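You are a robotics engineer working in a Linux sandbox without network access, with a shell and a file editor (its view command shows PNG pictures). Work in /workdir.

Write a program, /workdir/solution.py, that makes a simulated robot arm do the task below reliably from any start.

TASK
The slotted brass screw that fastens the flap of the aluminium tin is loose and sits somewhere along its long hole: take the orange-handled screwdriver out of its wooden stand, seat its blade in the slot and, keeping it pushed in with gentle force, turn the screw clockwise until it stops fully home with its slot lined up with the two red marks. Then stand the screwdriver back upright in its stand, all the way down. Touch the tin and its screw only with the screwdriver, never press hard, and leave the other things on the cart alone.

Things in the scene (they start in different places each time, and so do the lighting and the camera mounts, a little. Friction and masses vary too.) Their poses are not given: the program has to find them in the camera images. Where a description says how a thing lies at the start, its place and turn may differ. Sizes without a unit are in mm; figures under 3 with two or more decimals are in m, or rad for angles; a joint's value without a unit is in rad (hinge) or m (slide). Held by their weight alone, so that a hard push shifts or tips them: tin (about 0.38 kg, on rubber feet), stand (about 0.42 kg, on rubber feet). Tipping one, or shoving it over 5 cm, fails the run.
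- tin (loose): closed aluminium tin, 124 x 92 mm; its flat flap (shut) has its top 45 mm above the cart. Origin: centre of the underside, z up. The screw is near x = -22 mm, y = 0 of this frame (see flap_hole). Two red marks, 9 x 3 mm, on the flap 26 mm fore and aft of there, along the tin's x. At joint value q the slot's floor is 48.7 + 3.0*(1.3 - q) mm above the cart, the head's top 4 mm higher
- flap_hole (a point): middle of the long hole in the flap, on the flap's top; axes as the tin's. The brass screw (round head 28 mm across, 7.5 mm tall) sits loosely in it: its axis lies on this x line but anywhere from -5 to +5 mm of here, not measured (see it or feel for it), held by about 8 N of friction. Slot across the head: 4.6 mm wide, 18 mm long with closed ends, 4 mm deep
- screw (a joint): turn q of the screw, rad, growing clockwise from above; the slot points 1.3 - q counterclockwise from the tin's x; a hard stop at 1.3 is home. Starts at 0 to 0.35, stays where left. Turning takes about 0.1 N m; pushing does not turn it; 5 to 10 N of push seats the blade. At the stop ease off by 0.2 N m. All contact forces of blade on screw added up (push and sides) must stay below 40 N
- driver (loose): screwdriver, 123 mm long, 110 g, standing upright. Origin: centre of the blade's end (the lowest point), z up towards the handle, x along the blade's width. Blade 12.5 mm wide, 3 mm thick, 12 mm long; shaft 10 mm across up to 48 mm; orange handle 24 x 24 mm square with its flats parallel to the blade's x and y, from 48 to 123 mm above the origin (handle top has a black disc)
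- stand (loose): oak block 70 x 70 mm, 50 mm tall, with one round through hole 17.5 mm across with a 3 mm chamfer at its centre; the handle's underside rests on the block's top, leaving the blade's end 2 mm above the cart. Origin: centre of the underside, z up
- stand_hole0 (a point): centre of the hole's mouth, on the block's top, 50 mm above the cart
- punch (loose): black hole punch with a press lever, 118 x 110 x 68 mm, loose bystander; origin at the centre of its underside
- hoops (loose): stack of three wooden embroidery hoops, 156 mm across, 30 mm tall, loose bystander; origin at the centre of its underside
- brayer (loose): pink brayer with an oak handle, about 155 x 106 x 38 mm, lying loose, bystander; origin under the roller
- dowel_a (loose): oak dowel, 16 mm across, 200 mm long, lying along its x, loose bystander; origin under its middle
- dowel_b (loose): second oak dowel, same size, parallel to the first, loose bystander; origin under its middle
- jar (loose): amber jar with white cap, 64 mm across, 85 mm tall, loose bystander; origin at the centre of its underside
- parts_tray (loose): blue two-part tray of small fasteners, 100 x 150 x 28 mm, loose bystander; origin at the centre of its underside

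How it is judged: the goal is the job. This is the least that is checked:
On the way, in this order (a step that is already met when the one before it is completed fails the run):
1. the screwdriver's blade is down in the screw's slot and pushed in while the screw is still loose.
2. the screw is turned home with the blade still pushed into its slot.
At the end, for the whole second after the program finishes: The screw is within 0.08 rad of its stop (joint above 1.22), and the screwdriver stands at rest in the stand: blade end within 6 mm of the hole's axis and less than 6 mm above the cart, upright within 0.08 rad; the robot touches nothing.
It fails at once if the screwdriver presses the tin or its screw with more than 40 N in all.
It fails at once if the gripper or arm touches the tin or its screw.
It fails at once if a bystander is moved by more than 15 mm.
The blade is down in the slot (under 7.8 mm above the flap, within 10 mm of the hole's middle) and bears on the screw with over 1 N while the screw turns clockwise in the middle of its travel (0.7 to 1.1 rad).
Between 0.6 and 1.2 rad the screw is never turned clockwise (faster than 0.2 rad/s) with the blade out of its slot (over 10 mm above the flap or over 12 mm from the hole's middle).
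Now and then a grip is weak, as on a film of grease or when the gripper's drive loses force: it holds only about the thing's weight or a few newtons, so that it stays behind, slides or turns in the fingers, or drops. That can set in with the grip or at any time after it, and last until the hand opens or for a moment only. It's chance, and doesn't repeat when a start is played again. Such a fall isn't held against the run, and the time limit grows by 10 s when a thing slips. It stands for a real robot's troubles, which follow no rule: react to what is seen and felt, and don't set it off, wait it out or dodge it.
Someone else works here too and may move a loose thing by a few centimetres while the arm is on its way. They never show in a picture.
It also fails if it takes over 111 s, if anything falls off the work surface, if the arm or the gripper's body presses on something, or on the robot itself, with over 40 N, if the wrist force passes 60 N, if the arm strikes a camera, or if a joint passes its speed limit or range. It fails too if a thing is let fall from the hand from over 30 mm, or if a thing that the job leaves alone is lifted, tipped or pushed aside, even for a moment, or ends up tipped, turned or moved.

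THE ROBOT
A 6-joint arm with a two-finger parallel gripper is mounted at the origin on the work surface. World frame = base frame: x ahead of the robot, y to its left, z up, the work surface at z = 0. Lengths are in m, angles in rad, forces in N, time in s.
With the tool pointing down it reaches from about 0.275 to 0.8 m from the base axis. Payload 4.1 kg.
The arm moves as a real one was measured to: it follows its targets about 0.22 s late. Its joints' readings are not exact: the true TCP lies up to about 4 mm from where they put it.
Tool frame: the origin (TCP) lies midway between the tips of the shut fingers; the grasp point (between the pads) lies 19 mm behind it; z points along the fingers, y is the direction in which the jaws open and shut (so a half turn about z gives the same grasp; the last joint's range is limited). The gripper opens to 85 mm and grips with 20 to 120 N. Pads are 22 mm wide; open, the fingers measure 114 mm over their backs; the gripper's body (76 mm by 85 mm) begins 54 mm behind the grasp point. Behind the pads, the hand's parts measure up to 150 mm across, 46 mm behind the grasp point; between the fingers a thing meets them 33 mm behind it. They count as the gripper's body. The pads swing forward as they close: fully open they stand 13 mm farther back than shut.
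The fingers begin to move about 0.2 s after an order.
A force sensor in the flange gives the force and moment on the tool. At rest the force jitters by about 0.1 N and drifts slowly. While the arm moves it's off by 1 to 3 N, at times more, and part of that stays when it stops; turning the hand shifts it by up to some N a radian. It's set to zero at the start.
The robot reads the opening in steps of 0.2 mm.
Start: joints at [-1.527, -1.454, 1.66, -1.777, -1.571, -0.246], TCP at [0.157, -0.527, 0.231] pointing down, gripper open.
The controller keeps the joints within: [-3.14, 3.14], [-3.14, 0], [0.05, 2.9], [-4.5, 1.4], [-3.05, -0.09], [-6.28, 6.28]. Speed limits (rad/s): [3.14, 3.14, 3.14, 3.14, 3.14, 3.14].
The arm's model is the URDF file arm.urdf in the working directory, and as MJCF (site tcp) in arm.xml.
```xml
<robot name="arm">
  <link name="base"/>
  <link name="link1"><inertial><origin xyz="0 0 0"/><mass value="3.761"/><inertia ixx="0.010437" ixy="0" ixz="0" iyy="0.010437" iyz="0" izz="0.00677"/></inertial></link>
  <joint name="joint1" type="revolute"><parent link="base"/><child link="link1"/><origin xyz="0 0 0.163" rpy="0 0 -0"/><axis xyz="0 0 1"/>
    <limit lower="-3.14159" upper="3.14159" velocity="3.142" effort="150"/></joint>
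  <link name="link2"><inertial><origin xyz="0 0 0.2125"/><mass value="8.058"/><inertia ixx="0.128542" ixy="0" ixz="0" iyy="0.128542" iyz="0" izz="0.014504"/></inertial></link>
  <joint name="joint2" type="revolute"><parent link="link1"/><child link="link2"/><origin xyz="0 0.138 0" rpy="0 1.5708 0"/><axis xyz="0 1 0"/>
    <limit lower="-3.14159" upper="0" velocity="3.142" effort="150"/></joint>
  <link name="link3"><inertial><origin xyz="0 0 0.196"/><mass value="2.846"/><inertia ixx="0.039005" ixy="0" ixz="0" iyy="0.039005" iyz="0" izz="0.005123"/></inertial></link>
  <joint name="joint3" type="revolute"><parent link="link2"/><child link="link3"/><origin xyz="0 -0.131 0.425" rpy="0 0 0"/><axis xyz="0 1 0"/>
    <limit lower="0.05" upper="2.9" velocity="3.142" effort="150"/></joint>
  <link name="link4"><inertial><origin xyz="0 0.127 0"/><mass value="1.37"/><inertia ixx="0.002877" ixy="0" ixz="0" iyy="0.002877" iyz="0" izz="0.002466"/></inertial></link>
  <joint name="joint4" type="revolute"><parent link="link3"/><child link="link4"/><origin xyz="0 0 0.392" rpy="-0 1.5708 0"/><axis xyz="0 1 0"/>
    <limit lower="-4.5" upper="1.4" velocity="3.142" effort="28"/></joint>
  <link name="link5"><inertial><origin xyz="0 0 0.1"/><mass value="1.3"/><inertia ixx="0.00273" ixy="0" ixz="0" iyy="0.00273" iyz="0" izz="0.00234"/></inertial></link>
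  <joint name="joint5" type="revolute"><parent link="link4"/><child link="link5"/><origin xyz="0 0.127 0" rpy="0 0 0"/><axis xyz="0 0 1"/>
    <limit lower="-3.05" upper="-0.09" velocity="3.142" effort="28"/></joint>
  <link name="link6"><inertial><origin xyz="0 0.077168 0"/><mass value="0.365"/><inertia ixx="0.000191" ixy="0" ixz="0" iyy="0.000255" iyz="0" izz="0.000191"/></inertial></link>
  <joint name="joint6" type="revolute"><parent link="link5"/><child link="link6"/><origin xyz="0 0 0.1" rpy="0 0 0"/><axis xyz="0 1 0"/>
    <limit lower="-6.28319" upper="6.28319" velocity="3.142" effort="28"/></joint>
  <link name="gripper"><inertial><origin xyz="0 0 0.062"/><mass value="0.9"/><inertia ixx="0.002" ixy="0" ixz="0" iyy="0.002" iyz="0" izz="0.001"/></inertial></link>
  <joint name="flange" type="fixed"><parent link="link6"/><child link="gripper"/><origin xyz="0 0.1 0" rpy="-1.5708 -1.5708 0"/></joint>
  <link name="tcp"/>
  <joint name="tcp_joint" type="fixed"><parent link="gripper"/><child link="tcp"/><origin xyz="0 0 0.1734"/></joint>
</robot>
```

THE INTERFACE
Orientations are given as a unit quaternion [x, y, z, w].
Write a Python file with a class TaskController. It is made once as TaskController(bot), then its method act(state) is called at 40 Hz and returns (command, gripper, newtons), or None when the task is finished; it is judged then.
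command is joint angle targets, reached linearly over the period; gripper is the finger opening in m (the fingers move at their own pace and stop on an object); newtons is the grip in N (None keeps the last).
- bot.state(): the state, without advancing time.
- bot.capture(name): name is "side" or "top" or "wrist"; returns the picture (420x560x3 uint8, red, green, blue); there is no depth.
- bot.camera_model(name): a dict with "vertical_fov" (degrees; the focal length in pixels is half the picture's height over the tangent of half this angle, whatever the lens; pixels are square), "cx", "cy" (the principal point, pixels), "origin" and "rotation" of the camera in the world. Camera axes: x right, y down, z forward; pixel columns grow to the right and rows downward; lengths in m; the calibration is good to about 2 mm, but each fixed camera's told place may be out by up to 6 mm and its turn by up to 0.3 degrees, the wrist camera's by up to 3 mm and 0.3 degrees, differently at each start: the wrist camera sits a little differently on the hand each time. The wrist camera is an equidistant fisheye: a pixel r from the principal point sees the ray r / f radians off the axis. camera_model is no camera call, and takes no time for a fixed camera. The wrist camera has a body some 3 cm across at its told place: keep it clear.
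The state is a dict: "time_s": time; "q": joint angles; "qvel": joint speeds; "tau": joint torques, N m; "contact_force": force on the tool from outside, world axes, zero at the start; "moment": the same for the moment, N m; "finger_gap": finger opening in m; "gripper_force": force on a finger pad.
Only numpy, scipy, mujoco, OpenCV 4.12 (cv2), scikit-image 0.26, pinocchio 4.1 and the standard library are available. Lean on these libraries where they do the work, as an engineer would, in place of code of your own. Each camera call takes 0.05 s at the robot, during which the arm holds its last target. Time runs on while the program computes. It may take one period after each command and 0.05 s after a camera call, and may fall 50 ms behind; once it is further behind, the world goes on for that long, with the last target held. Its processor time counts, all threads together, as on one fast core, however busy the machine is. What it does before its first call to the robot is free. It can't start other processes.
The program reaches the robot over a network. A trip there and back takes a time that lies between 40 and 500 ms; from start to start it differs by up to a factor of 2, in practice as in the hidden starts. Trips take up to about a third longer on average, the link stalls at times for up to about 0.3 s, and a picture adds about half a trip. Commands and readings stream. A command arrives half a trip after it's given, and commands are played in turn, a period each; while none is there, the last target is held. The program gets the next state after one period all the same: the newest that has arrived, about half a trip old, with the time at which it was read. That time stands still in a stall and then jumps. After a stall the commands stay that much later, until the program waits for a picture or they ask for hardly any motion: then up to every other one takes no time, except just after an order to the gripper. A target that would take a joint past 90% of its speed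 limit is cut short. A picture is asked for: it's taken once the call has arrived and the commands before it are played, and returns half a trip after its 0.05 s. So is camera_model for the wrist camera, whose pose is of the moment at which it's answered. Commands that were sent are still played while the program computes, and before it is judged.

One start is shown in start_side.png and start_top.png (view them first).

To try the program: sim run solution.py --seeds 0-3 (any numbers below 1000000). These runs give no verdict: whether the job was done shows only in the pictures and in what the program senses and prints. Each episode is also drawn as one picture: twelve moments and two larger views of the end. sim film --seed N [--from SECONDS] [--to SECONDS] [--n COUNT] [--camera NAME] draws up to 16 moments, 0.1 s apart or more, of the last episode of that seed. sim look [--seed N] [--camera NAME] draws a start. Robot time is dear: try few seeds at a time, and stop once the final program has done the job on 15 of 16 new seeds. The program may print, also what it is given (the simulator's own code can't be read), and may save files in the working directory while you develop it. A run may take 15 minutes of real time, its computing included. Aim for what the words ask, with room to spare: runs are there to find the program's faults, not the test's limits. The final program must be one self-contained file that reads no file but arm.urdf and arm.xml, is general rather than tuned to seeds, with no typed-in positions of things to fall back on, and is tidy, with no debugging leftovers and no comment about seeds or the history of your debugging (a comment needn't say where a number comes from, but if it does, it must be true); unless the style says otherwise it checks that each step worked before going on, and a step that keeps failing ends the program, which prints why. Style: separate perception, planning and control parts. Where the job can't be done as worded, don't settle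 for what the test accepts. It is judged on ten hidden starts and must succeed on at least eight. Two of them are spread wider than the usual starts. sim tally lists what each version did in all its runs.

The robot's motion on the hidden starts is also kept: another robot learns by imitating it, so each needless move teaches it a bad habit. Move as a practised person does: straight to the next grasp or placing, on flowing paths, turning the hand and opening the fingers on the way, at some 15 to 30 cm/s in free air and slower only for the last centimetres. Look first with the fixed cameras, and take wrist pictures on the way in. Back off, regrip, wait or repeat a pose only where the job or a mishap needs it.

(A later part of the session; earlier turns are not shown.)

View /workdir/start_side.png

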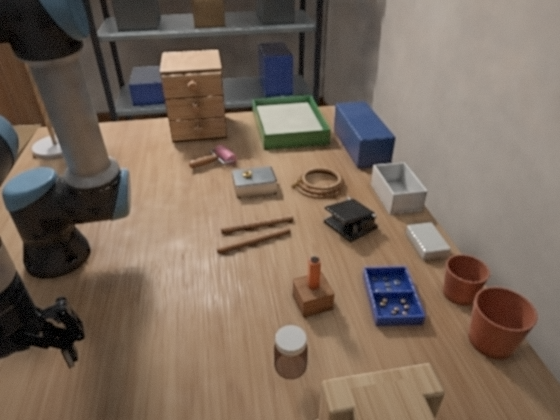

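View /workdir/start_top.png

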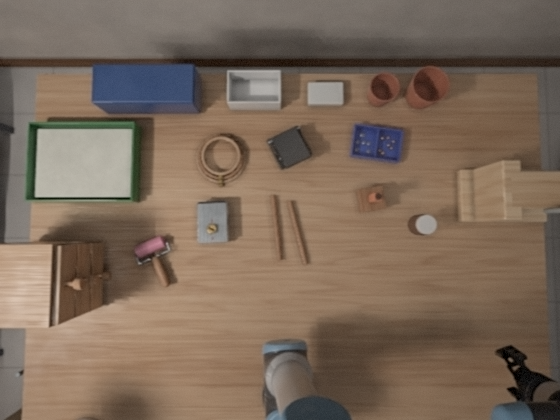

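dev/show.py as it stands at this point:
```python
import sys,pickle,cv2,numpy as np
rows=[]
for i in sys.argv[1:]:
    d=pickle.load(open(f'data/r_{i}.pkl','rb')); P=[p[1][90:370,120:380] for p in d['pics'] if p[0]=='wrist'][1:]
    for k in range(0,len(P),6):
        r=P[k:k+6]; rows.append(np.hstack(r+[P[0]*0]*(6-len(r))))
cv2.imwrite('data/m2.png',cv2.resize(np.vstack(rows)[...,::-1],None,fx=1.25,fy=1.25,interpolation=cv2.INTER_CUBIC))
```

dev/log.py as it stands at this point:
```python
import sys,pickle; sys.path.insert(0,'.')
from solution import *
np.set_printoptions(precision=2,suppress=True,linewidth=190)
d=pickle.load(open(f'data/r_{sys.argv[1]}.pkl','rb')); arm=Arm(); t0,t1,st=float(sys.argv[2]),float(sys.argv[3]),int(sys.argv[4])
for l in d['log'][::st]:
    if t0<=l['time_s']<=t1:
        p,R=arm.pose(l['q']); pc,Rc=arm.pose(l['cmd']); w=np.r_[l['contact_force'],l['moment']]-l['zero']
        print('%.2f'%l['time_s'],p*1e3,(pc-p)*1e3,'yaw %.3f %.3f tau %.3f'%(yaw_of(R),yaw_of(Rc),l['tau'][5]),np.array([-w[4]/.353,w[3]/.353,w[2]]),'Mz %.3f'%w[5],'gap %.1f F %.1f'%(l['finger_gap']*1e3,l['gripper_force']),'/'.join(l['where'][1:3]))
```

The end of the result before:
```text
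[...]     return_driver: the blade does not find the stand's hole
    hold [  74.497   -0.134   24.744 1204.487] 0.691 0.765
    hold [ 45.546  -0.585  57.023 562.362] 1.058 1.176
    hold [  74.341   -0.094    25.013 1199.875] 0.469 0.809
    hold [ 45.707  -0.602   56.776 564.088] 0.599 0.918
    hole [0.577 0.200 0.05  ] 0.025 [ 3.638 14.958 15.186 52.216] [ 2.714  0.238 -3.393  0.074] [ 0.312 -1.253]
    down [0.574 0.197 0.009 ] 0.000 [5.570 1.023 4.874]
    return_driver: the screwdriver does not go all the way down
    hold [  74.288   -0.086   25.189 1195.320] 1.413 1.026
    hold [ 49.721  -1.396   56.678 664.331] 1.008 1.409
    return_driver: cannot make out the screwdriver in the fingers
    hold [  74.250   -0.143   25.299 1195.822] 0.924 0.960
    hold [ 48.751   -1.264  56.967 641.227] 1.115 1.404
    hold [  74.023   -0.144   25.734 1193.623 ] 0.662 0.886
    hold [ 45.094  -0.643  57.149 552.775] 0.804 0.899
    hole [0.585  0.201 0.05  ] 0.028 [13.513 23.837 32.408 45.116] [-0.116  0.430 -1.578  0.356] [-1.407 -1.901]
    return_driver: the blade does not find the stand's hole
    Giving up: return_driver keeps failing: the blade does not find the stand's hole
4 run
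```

```bash
cd /workdir; python3 dev/show.py 7322 8fed; sim film --seed 19 --from 14 --to 59 --n 16 --camera side; python3 dev/log.py 8fed 13.5 19.5 5;  python3 dev/log.py 8fed 33 62 20
```

View /workdir/data/m2.png

```text
picture: /workdir/pics/part_0_19.png
13.56 [ 505.13 -220.84  138.56] [ 0.05 -0.04 -1.6 ] yaw 2.290 2.290 tau -0.001 [-0.01 -0.04  0.14] Mz 0.001 gap 23.6 F 31.3 drive_screw/seat_blade
13.68 [ 505.12 -220.84  138.08] [ 0.06 -0.04 -1.6 ] yaw 2.290 2.290 tau -0.002 [0.01 0.01 0.14] Mz -0.004 gap 23.6 F 31.3 drive_screw/seat_blade
13.81 [ 505.12 -220.84  137.61] [ 0.05 -0.04 -1.6 ] yaw 2.290 2.290 tau -0.002 [-0.   -0.04 -0.09] Mz -0.011 gap 23.6 F 31.3 drive_screw/seat_blade
13.93 [ 505.12 -220.84  137.11] [ 0.05 -0.04 -1.6 ] yaw 2.290 2.290 tau -0.001 [-0.03 -0.02  0.15] Mz -0.018 gap 23.6 F 31.3 drive_screw/seat_blade
14.06 [ 505.12 -220.84  136.6 ] [ 0.05 -0.04 -1.6 ] yaw 2.290 2.290 tau -0.002 [-0.02  0.02  0.27] Mz -0.019 gap 23.6 F 31.3 drive_screw/seat_blade
14.18 [ 505.12 -220.84  136.13] [ 0.05 -0.04 -1.6 ] yaw 2.290 2.290 tau -0.001 [-0.   -0.05  0.14] Mz -0.017 gap 23.6 F 31.3 drive_screw/seat_blade
14.30 [ 505.14 -220.85  135.69] [ 0.03 -0.03 -1.6 ] yaw 2.290 2.290 tau 0.007 [ 0.2  -0.23  0.48] Mz -0.012 gap 23.6 F 31.3 drive_screw/seat_blade
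14.43 [ 505.14 -220.87  135.16] [ 0.03 -0.01 -1.58] yaw 2.290 2.290 tau -0.005 [ 0.18 -0.18  0.55] Mz -0.009 gap 23.6 F 31.3 drive_screw/seat_blade
14.56 [ 505.15 -220.87  134.69] [ 0.03 -0.01 -1.6 ] yaw 2.290 2.290 tau -0.001 [ 0.16 -0.21  0.37] Mz -0.009 gap 23.6 F 31.3 drive_screw/seat_blade
14.68 [ 505.15 -220.87  134.22] [ 0.03 -0.01 -1.6 ] yaw 2.290 2.290 tau 0.001 [ 0.16 -0.23  0.3 ] Mz -0.005 gap 23.6 F 31.3 drive_screw/seat_blade
14.79 [ 505.15 -220.87  133.79] [ 0.03 -0.01 -1.6 ] yaw 2.290 2.290 tau 0.001 [ 0.19 -0.22  0.41] Mz -0.002 gap 23.6 F 31.3 drive_screw/seat_blade
14.93 [ 505.15 -220.87  133.27] [ 0.03 -0.01 -1.2 ] yaw 2.290 2.290 tau -0.004 [ 0.16 -0.22  0.31] Mz -0.012 gap 23.6 F 31.3 drive_screw/seat_blade
15.06 [ 505.14 -220.87  132.79] [ 0.03 -0.01 -1.35] yaw 2.290 2.290 tau 0.001 [ 0.13 -0.23  0.17] Mz -0.009 gap 23.6 F 31.3 drive_screw/seat_blade
15.18 [ 505.15 -220.87  132.47] [ 0.03 -0.01 -1.6 ] yaw 2.290 2.290 tau -0.001 [ 0.18 -0.21 -0.08] Mz -0.007 gap 23.6 F 31.3 drive_screw/seat_blade
15.30 [ 505.15 -220.87  132.19] [ 0.03 -0.01 -1.6 ] yaw 2.290 2.290 tau -0.001 [ 0.16 -0.23  0.17] Mz -0.001 gap 23.6 F 31.3 drive_screw/seat_blade
15.43 [ 505.26 -220.97  131.93] [-0.44  0.32 -0.67] yaw 2.290 2.290 tau -0.010 [-0.27 -0.12  4.4 ] Mz -0.002 gap 23.6 F 31.3 drive_screw/turn_home
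15.56 [ 505.3  -221.02  131.53] [-0.41  0.29 -0.48] yaw 2.290 2.286 tau -0.007 [-0.22 -0.17  4.59] Mz -0.012 gap 23.6 F 31.3 drive_screw/turn_home
15.68 [ 505.27 -221.    131.25] [-0.33  0.27 -0.54] yaw 2.290 2.269 tau 0.001 [ 0.04 -0.27  3.85] Mz -0.006 gap 23.6 F 31.3 drive_screw/turn_home
15.80 [ 505.09 -220.84  131.27] [-0.2   0.25 -0.72] yaw 2.290 2.239 tau 0.038 [ 0.22 -0.12  2.31] Mz -0.013 gap 23.6 F 31.1 drive_screw/turn_home
15.93 [ 505.04 -220.81  131.21] [-0.17  0.34 -0.72] yaw 2.286 2.194 tau 0.129 [ 0.15 -0.01  3.56] Mz -0.009 gap 23.6 F 31.2 drive_screw/turn_home
16.06 [ 505.08 -220.81  131.1 ] [-0.13  0.39 -0.64] yaw 2.273 2.135 tau 0.168 [0.01 0.05 4.61] Mz -0.003 gap 23.6 F 31.3 drive_screw/turn_home
16.18 [ 505.07 -220.73  130.95] [-0.02  0.38 -0.6 ] yaw 2.249 2.072 tau 0.187 [ 0.11 -0.03  4.74] Mz 0.004 gap 23.6 F 31.3 drive_screw/turn_home
16.31 [ 505.04 -220.64  130.82] [-0.3   0.24 -0.61] yaw 2.208 2.208 tau 0.181 [ 0.09 -0.1   4.2 ] Mz 0.007 gap 23.6 F 31.3 drive_screw/turn_home
16.43 [ 505.06 -220.57  130.72] [-0.33  0.01 -0.22] yaw 2.157 2.273 tau 0.100 [ 0.01 -0.2   3.87] Mz 0.006 gap 23.6 F 31.3 drive_screw/turn_home
16.56 [ 505.13 -220.49  130.61] [-0.4  -0.25  0.18] yaw 2.099 2.355 tau -1.161 [ 0.03 -0.14  4.17] Mz 0.017 gap 23.6 F 31.3 drive_screw/turn_home
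16.68 [ 505.06 -220.55  130.59] [-0.3  -0.22  0.27] yaw 2.128 2.358 tau -0.598 [-0.05 -0.14  4.11] Mz -0.021 gap 23.6 F 31.3 drive_screw/turn_home
16.80 [ 504.91 -220.59  130.64] [-0.15 -0.17  0.22] yaw 2.217 2.358 tau 0.156 [ 0.01 -0.12  3.02] Mz -0.020 gap 23.6 F 31.3 drive_screw/turn_home
16.93 [ 504.78 -220.68  130.71] [-0.02 -0.09  0.15] yaw 2.302 2.358 tau 0.623 [ 0.01 -0.09  1.39] Mz -0.011 gap 23.6 F 31.1 drive_screw/turn_home
17.05 [ 504.75 -220.72  130.77] [ 0.01 -0.05  0.09] yaw 2.336 2.358 tau 0.313 [0.   0.01 1.2 ] Mz 0.000 gap 29.6 F 0.0 drive_screw/turn_home
17.18 [ 504.76 -220.75  130.84] [-0.   -0.02  0.03] yaw 2.351 2.358 tau 0.118 [-0.02  0.02  1.1 ] Mz -0.013 gap 34.9 F 0.0 drive_screw/turn_home
17.30 [ 504.76 -220.76  130.85] [-0.   -0.01  0.01] yaw 2.356 2.358 tau 0.037 [ 0.02 -0.01  1.1 ] Mz -0.010 gap 34.9 F 0.0 drive_screw/turn_home
17.43 [ 504.76 -220.76  130.86] [-0. -0.  0.] yaw 2.358 2.358 tau 0.013 [0.01 0.01 1.11] Mz -0.016 gap 34.9 F 0.0 drive_screw/turn_home
17.56 [ 504.76 -220.77  130.86] [ 0.  0. -0.] yaw 2.358 2.358 tau 0.009 [0.03 0.01 1.15] Mz -0.013 gap 24.3 F 0.0 drive_screw/turn_home
17.68 [ 504.76 -220.76  130.86] [-0. -0.  0.] yaw 2.358 2.358 tau 0.001 [-0.01  0.    0.98] Mz -0.006 gap 5.5 F 0.0 drive_screw/turn_home
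17.80 [ 504.76 -220.76  130.86] [-0. -0. -0.] yaw 2.358 2.358 tau 0.001 [-0.   -0.02  1.23] Mz -0.008 gap 0.0 F 0.0 drive_screw/turn_home
17.93 [ 504.76 -220.77  130.86] [ 0.  0. -0.] yaw 2.358 2.358 tau -0.004 [-0.01  0.01  1.05] Mz -0.015 gap 0.0 F 0.0 drive_screw/turn_home
18.05 [ 504.76 -220.76  130.86] [-0. -0. -0.] yaw 2.358 2.358 tau 0.000 [-0.01  0.02  1.1 ] Mz -0.013 gap 0.0 F 0.0 drive_screw/turn_home
18.18 [ 504.76 -220.76  130.86] [-0. -0. -0.] yaw 2.358 2.358 tau -0.002 [-0.04 -0.02  1.05] Mz -0.009 gap 14.5 F 0.0 drive_screw/turn_home
18.31 [ 504.76 -220.77  130.86] [0.   0.   0.03] yaw 2.358 2.358 tau -0.002 [ 0.   -0.02  1.01] Mz -0.007 gap 33.2 F 0.0 find_driver/move
18.43 [ 504.76 -220.77  130.86] [0.   0.   5.07] yaw 2.358 2.358 tau 0.002 [-0.02  0.    1.15] Mz -0.003 gap 52.0 F 0.0 find_driver/move
18.56 [ 504.76 -220.76  130.86] [-0.   -0.   13.29] yaw 2.358 2.358 tau 0.002 [-0.02 -0.    0.95] Mz -0.004 gap 55.0 F 0.0 find_driver/move
18.68 [ 504.71 -220.73  131.25] [ 0.07  0.08 13.76] yaw 2.358 2.356 tau 0.003 [0.02 0.   0.56] Mz -0.009 gap 55.0 F 0.0 find_driver/move
18.81 [ 504.7  -220.73  135.03] [ 0.92  4.47 10.29] yaw 2.358 2.320 tau 0.001 [ 0.01 -0.    0.36] Mz -0.009 gap 69.0 F 0.0 find_driver/move
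18.93 [ 504.82 -220.81  140.56] [ 3.64 19.37  5.82] yaw 2.358 2.242 tau 0.021 [-0.01  0.03  0.87] Mz -0.011 gap 84.6 F 0.0 find_driver/move
19.05 [ 504.89 -220.44  143.32] [ 8.52 44.83  4.89] yaw 2.354 2.129 tau 0.367 [-0.03 -0.09  0.64] Mz -0.003 gap 85.0 F 0.0 find_driver/move
19.18 [ 505.61 -216.47  144.75] [13.85 72.46  5.7 ] yaw 2.324 1.986 tau 0.634 [-0.06 -0.23  0.56] Mz -0.011 gap 85.0 F 0.0 find_driver/move
19.29 [ 507.51 -206.92  145.74] [18.07 94.9   6.98] yaw 2.272 1.819 tau 0.680 [-0.08 -0.29  0.74] Mz -0.015 gap 85.0 F 0.0 find_driver/move
19.42 [ 511.54 -187.16  147.29] [ 20.17 107.12   7.71] yaw 2.180 1.634 tau 0.583 [-0.05 -0.23  0.92] Mz -0.006 gap 85.0 F 0.0 find_driver/move
33.27 [ 446.19 -165.82   17.23] [ 0.   0.  -1.6] yaw -1.068 -1.068 tau -0.004 [ 0.01 -0.02 -0.15] Mz 0.002 gap 40.0 F 0.0 find_driver/stand_up
33.77 [ 446.19 -165.82   15.4 ] [ 0.   0.  -1.6] yaw -1.068 -1.068 tau 0.003 [ 0.01 -0.02  0.04] Mz 0.008 gap 40.0 F 0.0 find_driver/stand_up
34.28 [ 446.19 -165.82   13.52] [ 0.   0.  -1.6] yaw -1.068 -1.068 tau 0.002 [ 0.   -0.01  0.09] Mz -0.001 gap 40.0 F 0.0 find_driver/stand_up
34.77 [ 446.19 -165.82   11.68] [ 0.   -0.   -1.56] yaw -1.068 -1.068 tau 0.004 [ 0.03 -0.01  0.05] Mz -0.003 gap 40.0 F 0.0 find_driver/stand_up
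35.27 [ 446.2  -165.82    9.85] [-0.  -0.  -1.6] yaw -1.068 -1.068 tau -0.001 [-0.01 -0.01  0.19] Mz -0.001 gap 40.0 F 0.0 find_driver/stand_up
35.77 [ 446.2  -165.82    8.05] [-0.  -0.  -1.6] yaw -1.068 -1.068 tau -0.003 [0.   0.01 0.21] Mz -0.004 gap 40.0 F 0.0 find_driver/stand_up
36.28 [ 446.2  -165.82    7.49] [-0.   -0.    0.32] yaw -1.068 -1.068 tau 0.005 [ 0.01 -0.01  0.11] Mz 0.000 gap 35.4 F 0.0 find_driver/stand_up
36.78 [ 446.11 -165.77    8.29] [ 0.08 -0.05 49.96] yaw -1.068 -1.068 tau 0.003 [-0.28  0.44 -1.87] Mz 0.003 gap 22.8 F 59.0 find_driver/stand_up
37.27 [ 447.52 -166.45   78.1 ] [-1.33  0.63 78.7 ] yaw -1.068 -1.068 tau 0.001 [-0.23  0.4  -1.68] Mz 0.007 gap 22.8 F 59.0 find_driver/stand_up
37.78 [ 446.48 -165.72  154.52] [11.93 31.36  7.68] yaw -1.070 -1.201 tau 0.275 [-0.27  0.3  -1.78] Mz -0.017 gap 22.8 F 59.0 find_driver/stand_up
38.27 [ 465.62 -120.95  162.63] [32.36 88.44 12.78] yaw -1.250 -1.652 tau 0.087 [ 0.52 -0.31 -1.81] Mz -0.001 gap 22.8 F 58.9 find_driver/stand_up
38.77 [502.82 -20.12 174.23] [35.1  90.43 12.04] yaw -1.719 -2.215 tau -0.017 [ 1.25 -2.73 -0.58] Mz -0.004 gap 22.8 F 58.8 find_driver/stand_up
39.27 [547.76  81.13 183.42] [29.96 91.63  6.56] yaw -2.291 -2.671 tau 0.387 [-0.99 -4.78  0.54] Mz -0.032 gap 22.8 F 58.9 find_driver/stand_up
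39.77 [585.41 177.43 183.98] [ 3.34 23.73 -4.37] yaw -2.699 -2.812 tau -0.908 [-3.06 -4.09 -0.64] Mz 0.072 gap 22.8 F 58.9 find_driver/stand_up
40.28 [588.76 200.87 179.43] [-0.01  0.29  0.18] yaw -2.810 -2.812 tau -0.055 [-3.65 -3.89 -0.53] Mz -0.004 gap 22.8 F 58.9 find_driver/stand_up
40.78 [588.73 201.15 179.13] [  0.02   0.01 -33.34] yaw -2.812 -2.812 tau 0.003 [0.07 0.04 0.14] Mz 0.002 gap 22.8 F 58.9 find_driver/stand_up
41.28 [588.93 201.11 140.62] [-0.18  0.04 -8.01] yaw -2.812 -2.812 tau 0.000 [-0.21 -0.11 -0.1 ] Mz -0.002 gap 22.8 F 58.9 find_driver/stand_up
41.77 [588.73 201.15 132.54] [ 0.02  0.01 -1.55] yaw -2.812 -2.812 tau 0.002 [ 0.01 -0.01  0.48] Mz -0.009 gap 22.8 F 58.9 find_driver/stand_up
42.28 [588.72 201.15 130.65] [ 0.03  0.01 -1.6 ] yaw -2.812 -2.812 tau 0.004 [-0.02 -0.03  0.69] Mz -0.004 gap 22.8 F 58.9 find_driver/stand_up
42.78 [588.72 201.15 128.63] [ 0.03  0.01 -1.6 ] yaw -2.812 -2.812 tau -0.001 [ 0.01 -0.02  0.37] Mz -0.004 gap 22.8 F 58.9 find_driver/stand_up
43.27 [588.73 201.15 126.66] [ 0.02  0.01 -1.6 ] yaw -2.812 -2.812 tau 0.000 [0.6  0.2  1.42] Mz -0.001 gap 22.8 F 59.0 find_driver/stand_up
43.77 [588.83 201.24 126.06] [-1.36 -0.52  6.73] yaw -2.812 -2.812 tau -0.018 [ 5.48  2.02 11.32] Mz 0.063 gap 22.8 F 59.9 find_driver/stand_up
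44.27 [585.67 200.11 129.72] [ 4.54 -3.21  2.77] yaw -2.812 -2.812 tau 0.010 [-0.06 -0.   -0.07] Mz -0.002 gap 22.8 F 59.2 find_driver/stand_up
44.78 [589.8  197.08 131.74] [ 0.41 -0.18 -1.6 ] yaw -2.812 -2.812 tau 0.005 [-0.01 -0.01 -0.03] Mz -0.003 gap 22.8 F 59.2 find_driver/stand_up
45.28 [590.18 196.89 129.7 ] [ 0.03  0.01 -1.6 ] yaw -2.812 -2.812 tau -0.001 [-0.02 -0.01  0.31] Mz -0.001 gap 22.8 F 59.2 find_driver/stand_up
45.78 [590.18 196.89 127.67] [ 0.03  0.01 -1.6 ] yaw -2.812 -2.812 tau -0.002 [ 0.   -0.03  0.55] Mz -0.003 gap 22.8 F 59.2 find_driver/stand_up
46.28 [590.24 196.94 126.29] [-0.03 -0.04 -1.6 ] yaw -2.812 -2.812 tau -0.013 [3.24 1.17 6.54] Mz 0.032 gap 22.8 F 59.4 find_driver/stand_up
46.77 [590.24 197.01 126.8 ] [2.76 5.6  5.32] yaw -2.812 -2.812 tau 0.016 [-0.25 -0.1  -0.49] Mz -0.018 gap 22.8 F 59.2 find_driver/stand_up
47.27 [592.88 202.41 131.48] [ 0.13  0.2  -1.6 ] yaw -2.812 -2.812 tau -0.009 [ 0.02  0.04 -0.3 ] Mz -0.008 gap 22.8 F 59.2 find_driver/stand_up
47.78 [592.98 202.61 129.36] [ 0.03  0.01 -1.6 ] yaw -2.812 -2.812 tau 0.001 [ 0.   -0.01  0.12] Mz -0.011 gap 22.8 F 59.2 find_driver/stand_up
48.27 [592.98 202.6  127.36] [ 0.02  0.01 -1.6 ] yaw -2.812 -2.812 tau 0.002 [-0.02  0.01  0.09] Mz -0.014 gap 22.8 F 59.2 find_driver/stand_up
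48.78 [593.06 202.67 126.21] [-0.05 -0.06  0.  ] yaw -2.812 -2.812 tau -0.016 [4.15 1.56 8.27] Mz 0.052 gap 22.8 F 59.5 find_driver/stand_up
49.28 [592.29 202.91 128.52] [-4.99  2.5   3.22] yaw -2.813 -2.812 tau 0.017 [ 0.07 -0.01 -0.45] Mz -0.031 gap 22.8 F 59.2 find_driver/stand_up
49.77 [587.39 205.36 131.24] [-0.1   0.06 -1.6 ] yaw -2.812 -2.812 tau 0.003 [-0.01  0.03 -0.3 ] Mz -0.007 gap 22.8 F 59.2 find_driver/stand_up
50.28 [587.27 205.41 129.11] [ 0.02  0.01 -1.6 ] yaw -2.812 -2.812 tau 0.000 [-0.01 -0.02  0.23] Mz -0.007 gap 22.8 F 59.2 find_driver/stand_up
50.78 [587.27 205.41 127.09] [ 0.03  0.01 -1.59] yaw -2.812 -2.812 tau 0.002 [-0.01  0.01  0.44] Mz -0.007 gap 22.8 F 59.2 find_driver/stand_up
51.28 [587.36 205.48 126.15] [-0.07 -0.07  0.07] yaw -2.812 -2.812 tau -0.017 [4.77 1.76 9.71] Mz 0.068 gap 22.8 F 59.7 return_driver/look
52.35 [587.31 205.44 126.48] [0.14 0.   8.95] yaw -2.812 -2.812 tau -0.007 [-0.03  0.    0.11] Mz 0.010 gap 22.8 F 59.5 return_driver/look_past_driver
52.85 [589.5  205.71 148.63] [26.28  4.78 32.86] yaw -2.812 -2.812 tau 0.007 [-1.95 -0.69 -4.18] Mz 0.002 gap 22.8 F 59.1 return_driver/look_past_driver
53.74 [616.12 210.55 181.3 ] [-0.34 -0.12  0.19] yaw -2.812 -2.812 tau 0.004 [-0.   -0.02  0.  ] Mz -0.006 gap 22.8 F 59.1 return_driver/feel_into_stand
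54.24 [610.28 208.67 180.22] [-22.8   -7.21 -40.9 ] yaw -2.812 -2.812 tau -0.024 [0.22 0.08 0.29] Mz -0.004 gap 22.8 F 59.1 return_driver/feel_into_stand
54.75 [588.25 201.61 138.44] [-0.85 -0.18 -4.03] yaw -2.812 -2.812 tau 0.005 [-0.18 -0.06 -0.25] Mz 0.001 gap 22.8 F 59.1 return_driver/feel_into_stand
55.25 [587.38 201.43 134.11] [ 0.02  0.01 -1.58] yaw -2.812 -2.812 tau -0.000 [-0.02 -0.04  0.89] Mz 0.004 gap 22.8 F 59.1 return_driver/feel_into_stand
55.75 [587.37 201.42 132.33] [ 0.03  0.01 -1.58] yaw -2.812 -2.812 tau -0.002 [-0.01 -0.04  0.33] Mz -0.007 gap 22.8 F 59.1 return_driver/feel_into_stand
56.24 [587.37 201.42 130.41] [ 0.03  0.01 -1.37] yaw -2.812 -2.812 tau -0.001 [-0.03 -0.05  0.43] Mz -0.010 gap 22.8 F 59.1 return_driver/feel_into_stand
56.75 [587.37 201.42 128.62] [ 0.03  0.01 -1.6 ] yaw -2.812 -2.812 tau 0.000 [-0.   -0.04  0.44] Mz -0.004 gap 22.8 F 59.1 return_driver/feel_into_stand
57.25 [587.38 201.43 126.76] [ 0.01  0.01 -1.6 ] yaw -2.812 -2.812 tau -0.001 [0.66 0.19 1.91] Mz 0.009 gap 22.8 F 59.1 return_driver/feel_into_stand
57.75 [587.49 201.52 126.18] [-2.7  -0.98  8.87] yaw -2.812 -2.812 tau -0.023 [ 5.51  2.04 12.02] Mz 0.090 gap 22.8 F 59.9 return_driver/feel_into_stand
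58.24 [584.01 200.28 133.37] [-0.87 -0.3  -0.96] yaw -2.812 -2.812 tau 0.003 [ 0.03  0.01 -0.1 ] Mz 0.001 gap 22.8 F 59.2 return_driver/feel_into_stand
58.75 [583.13 199.98 131.93] [ 0.02  0.   -1.6 ] yaw -2.812 -2.812 tau 0.002 [-0.04 -0.03  0.61] Mz -0.009 gap 22.8 F 59.2 return_driver/feel_into_stand
59.24 [583.11 199.97 129.95] [ 0.03  0.   -1.59] yaw -2.812 -2.812 tau -0.004 [-0.03 -0.05  0.54] Mz -0.002 gap 22.8 F 59.2 return_driver/feel_into_stand
59.75 [583.11 199.97 127.91] [ 0.03  0.01 -1.6 ] yaw -2.812 -2.812 tau -0.000 [ 0.01 -0.03  0.92] Mz -0.005 gap 22.8 F 59.2 return_driver/feel_into_stand
60.25 [583.17 200.01 126.43] [-0.03 -0.04 -1.6 ] yaw -2.812 -2.812 tau -0.003 [2.88 1.04 6.32] Mz 0.032 gap 22.8 F 59.3 return_driver/feel_into_stand
60.75 [583.17 200.   126.62] [ 5.68 -2.83  7.53] yaw -2.812 -2.812 tau -0.008 [0.39 0.13 1.58] Mz 0.019 gap 22.8 F 59.2 return_driver/feel_into_stand
61.24 [588.52 197.31 133.42] [ 0.33 -0.14 -1.6 ] yaw -2.812 -2.812 tau -0.001 [-0.   -0.02 -0.07] Mz 0.001 gap 22.8 F 59.1 return_driver/feel_into_stand
61.74 [588.82 197.17 131.86] [ 0.03  0.   -1.6 ] yaw -2.812 -2.812 tau -0.004 [-0.02 -0.03  0.45] Mz -0.005 gap 22.8 F 59.1 return_driver/feel_into_stand
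```

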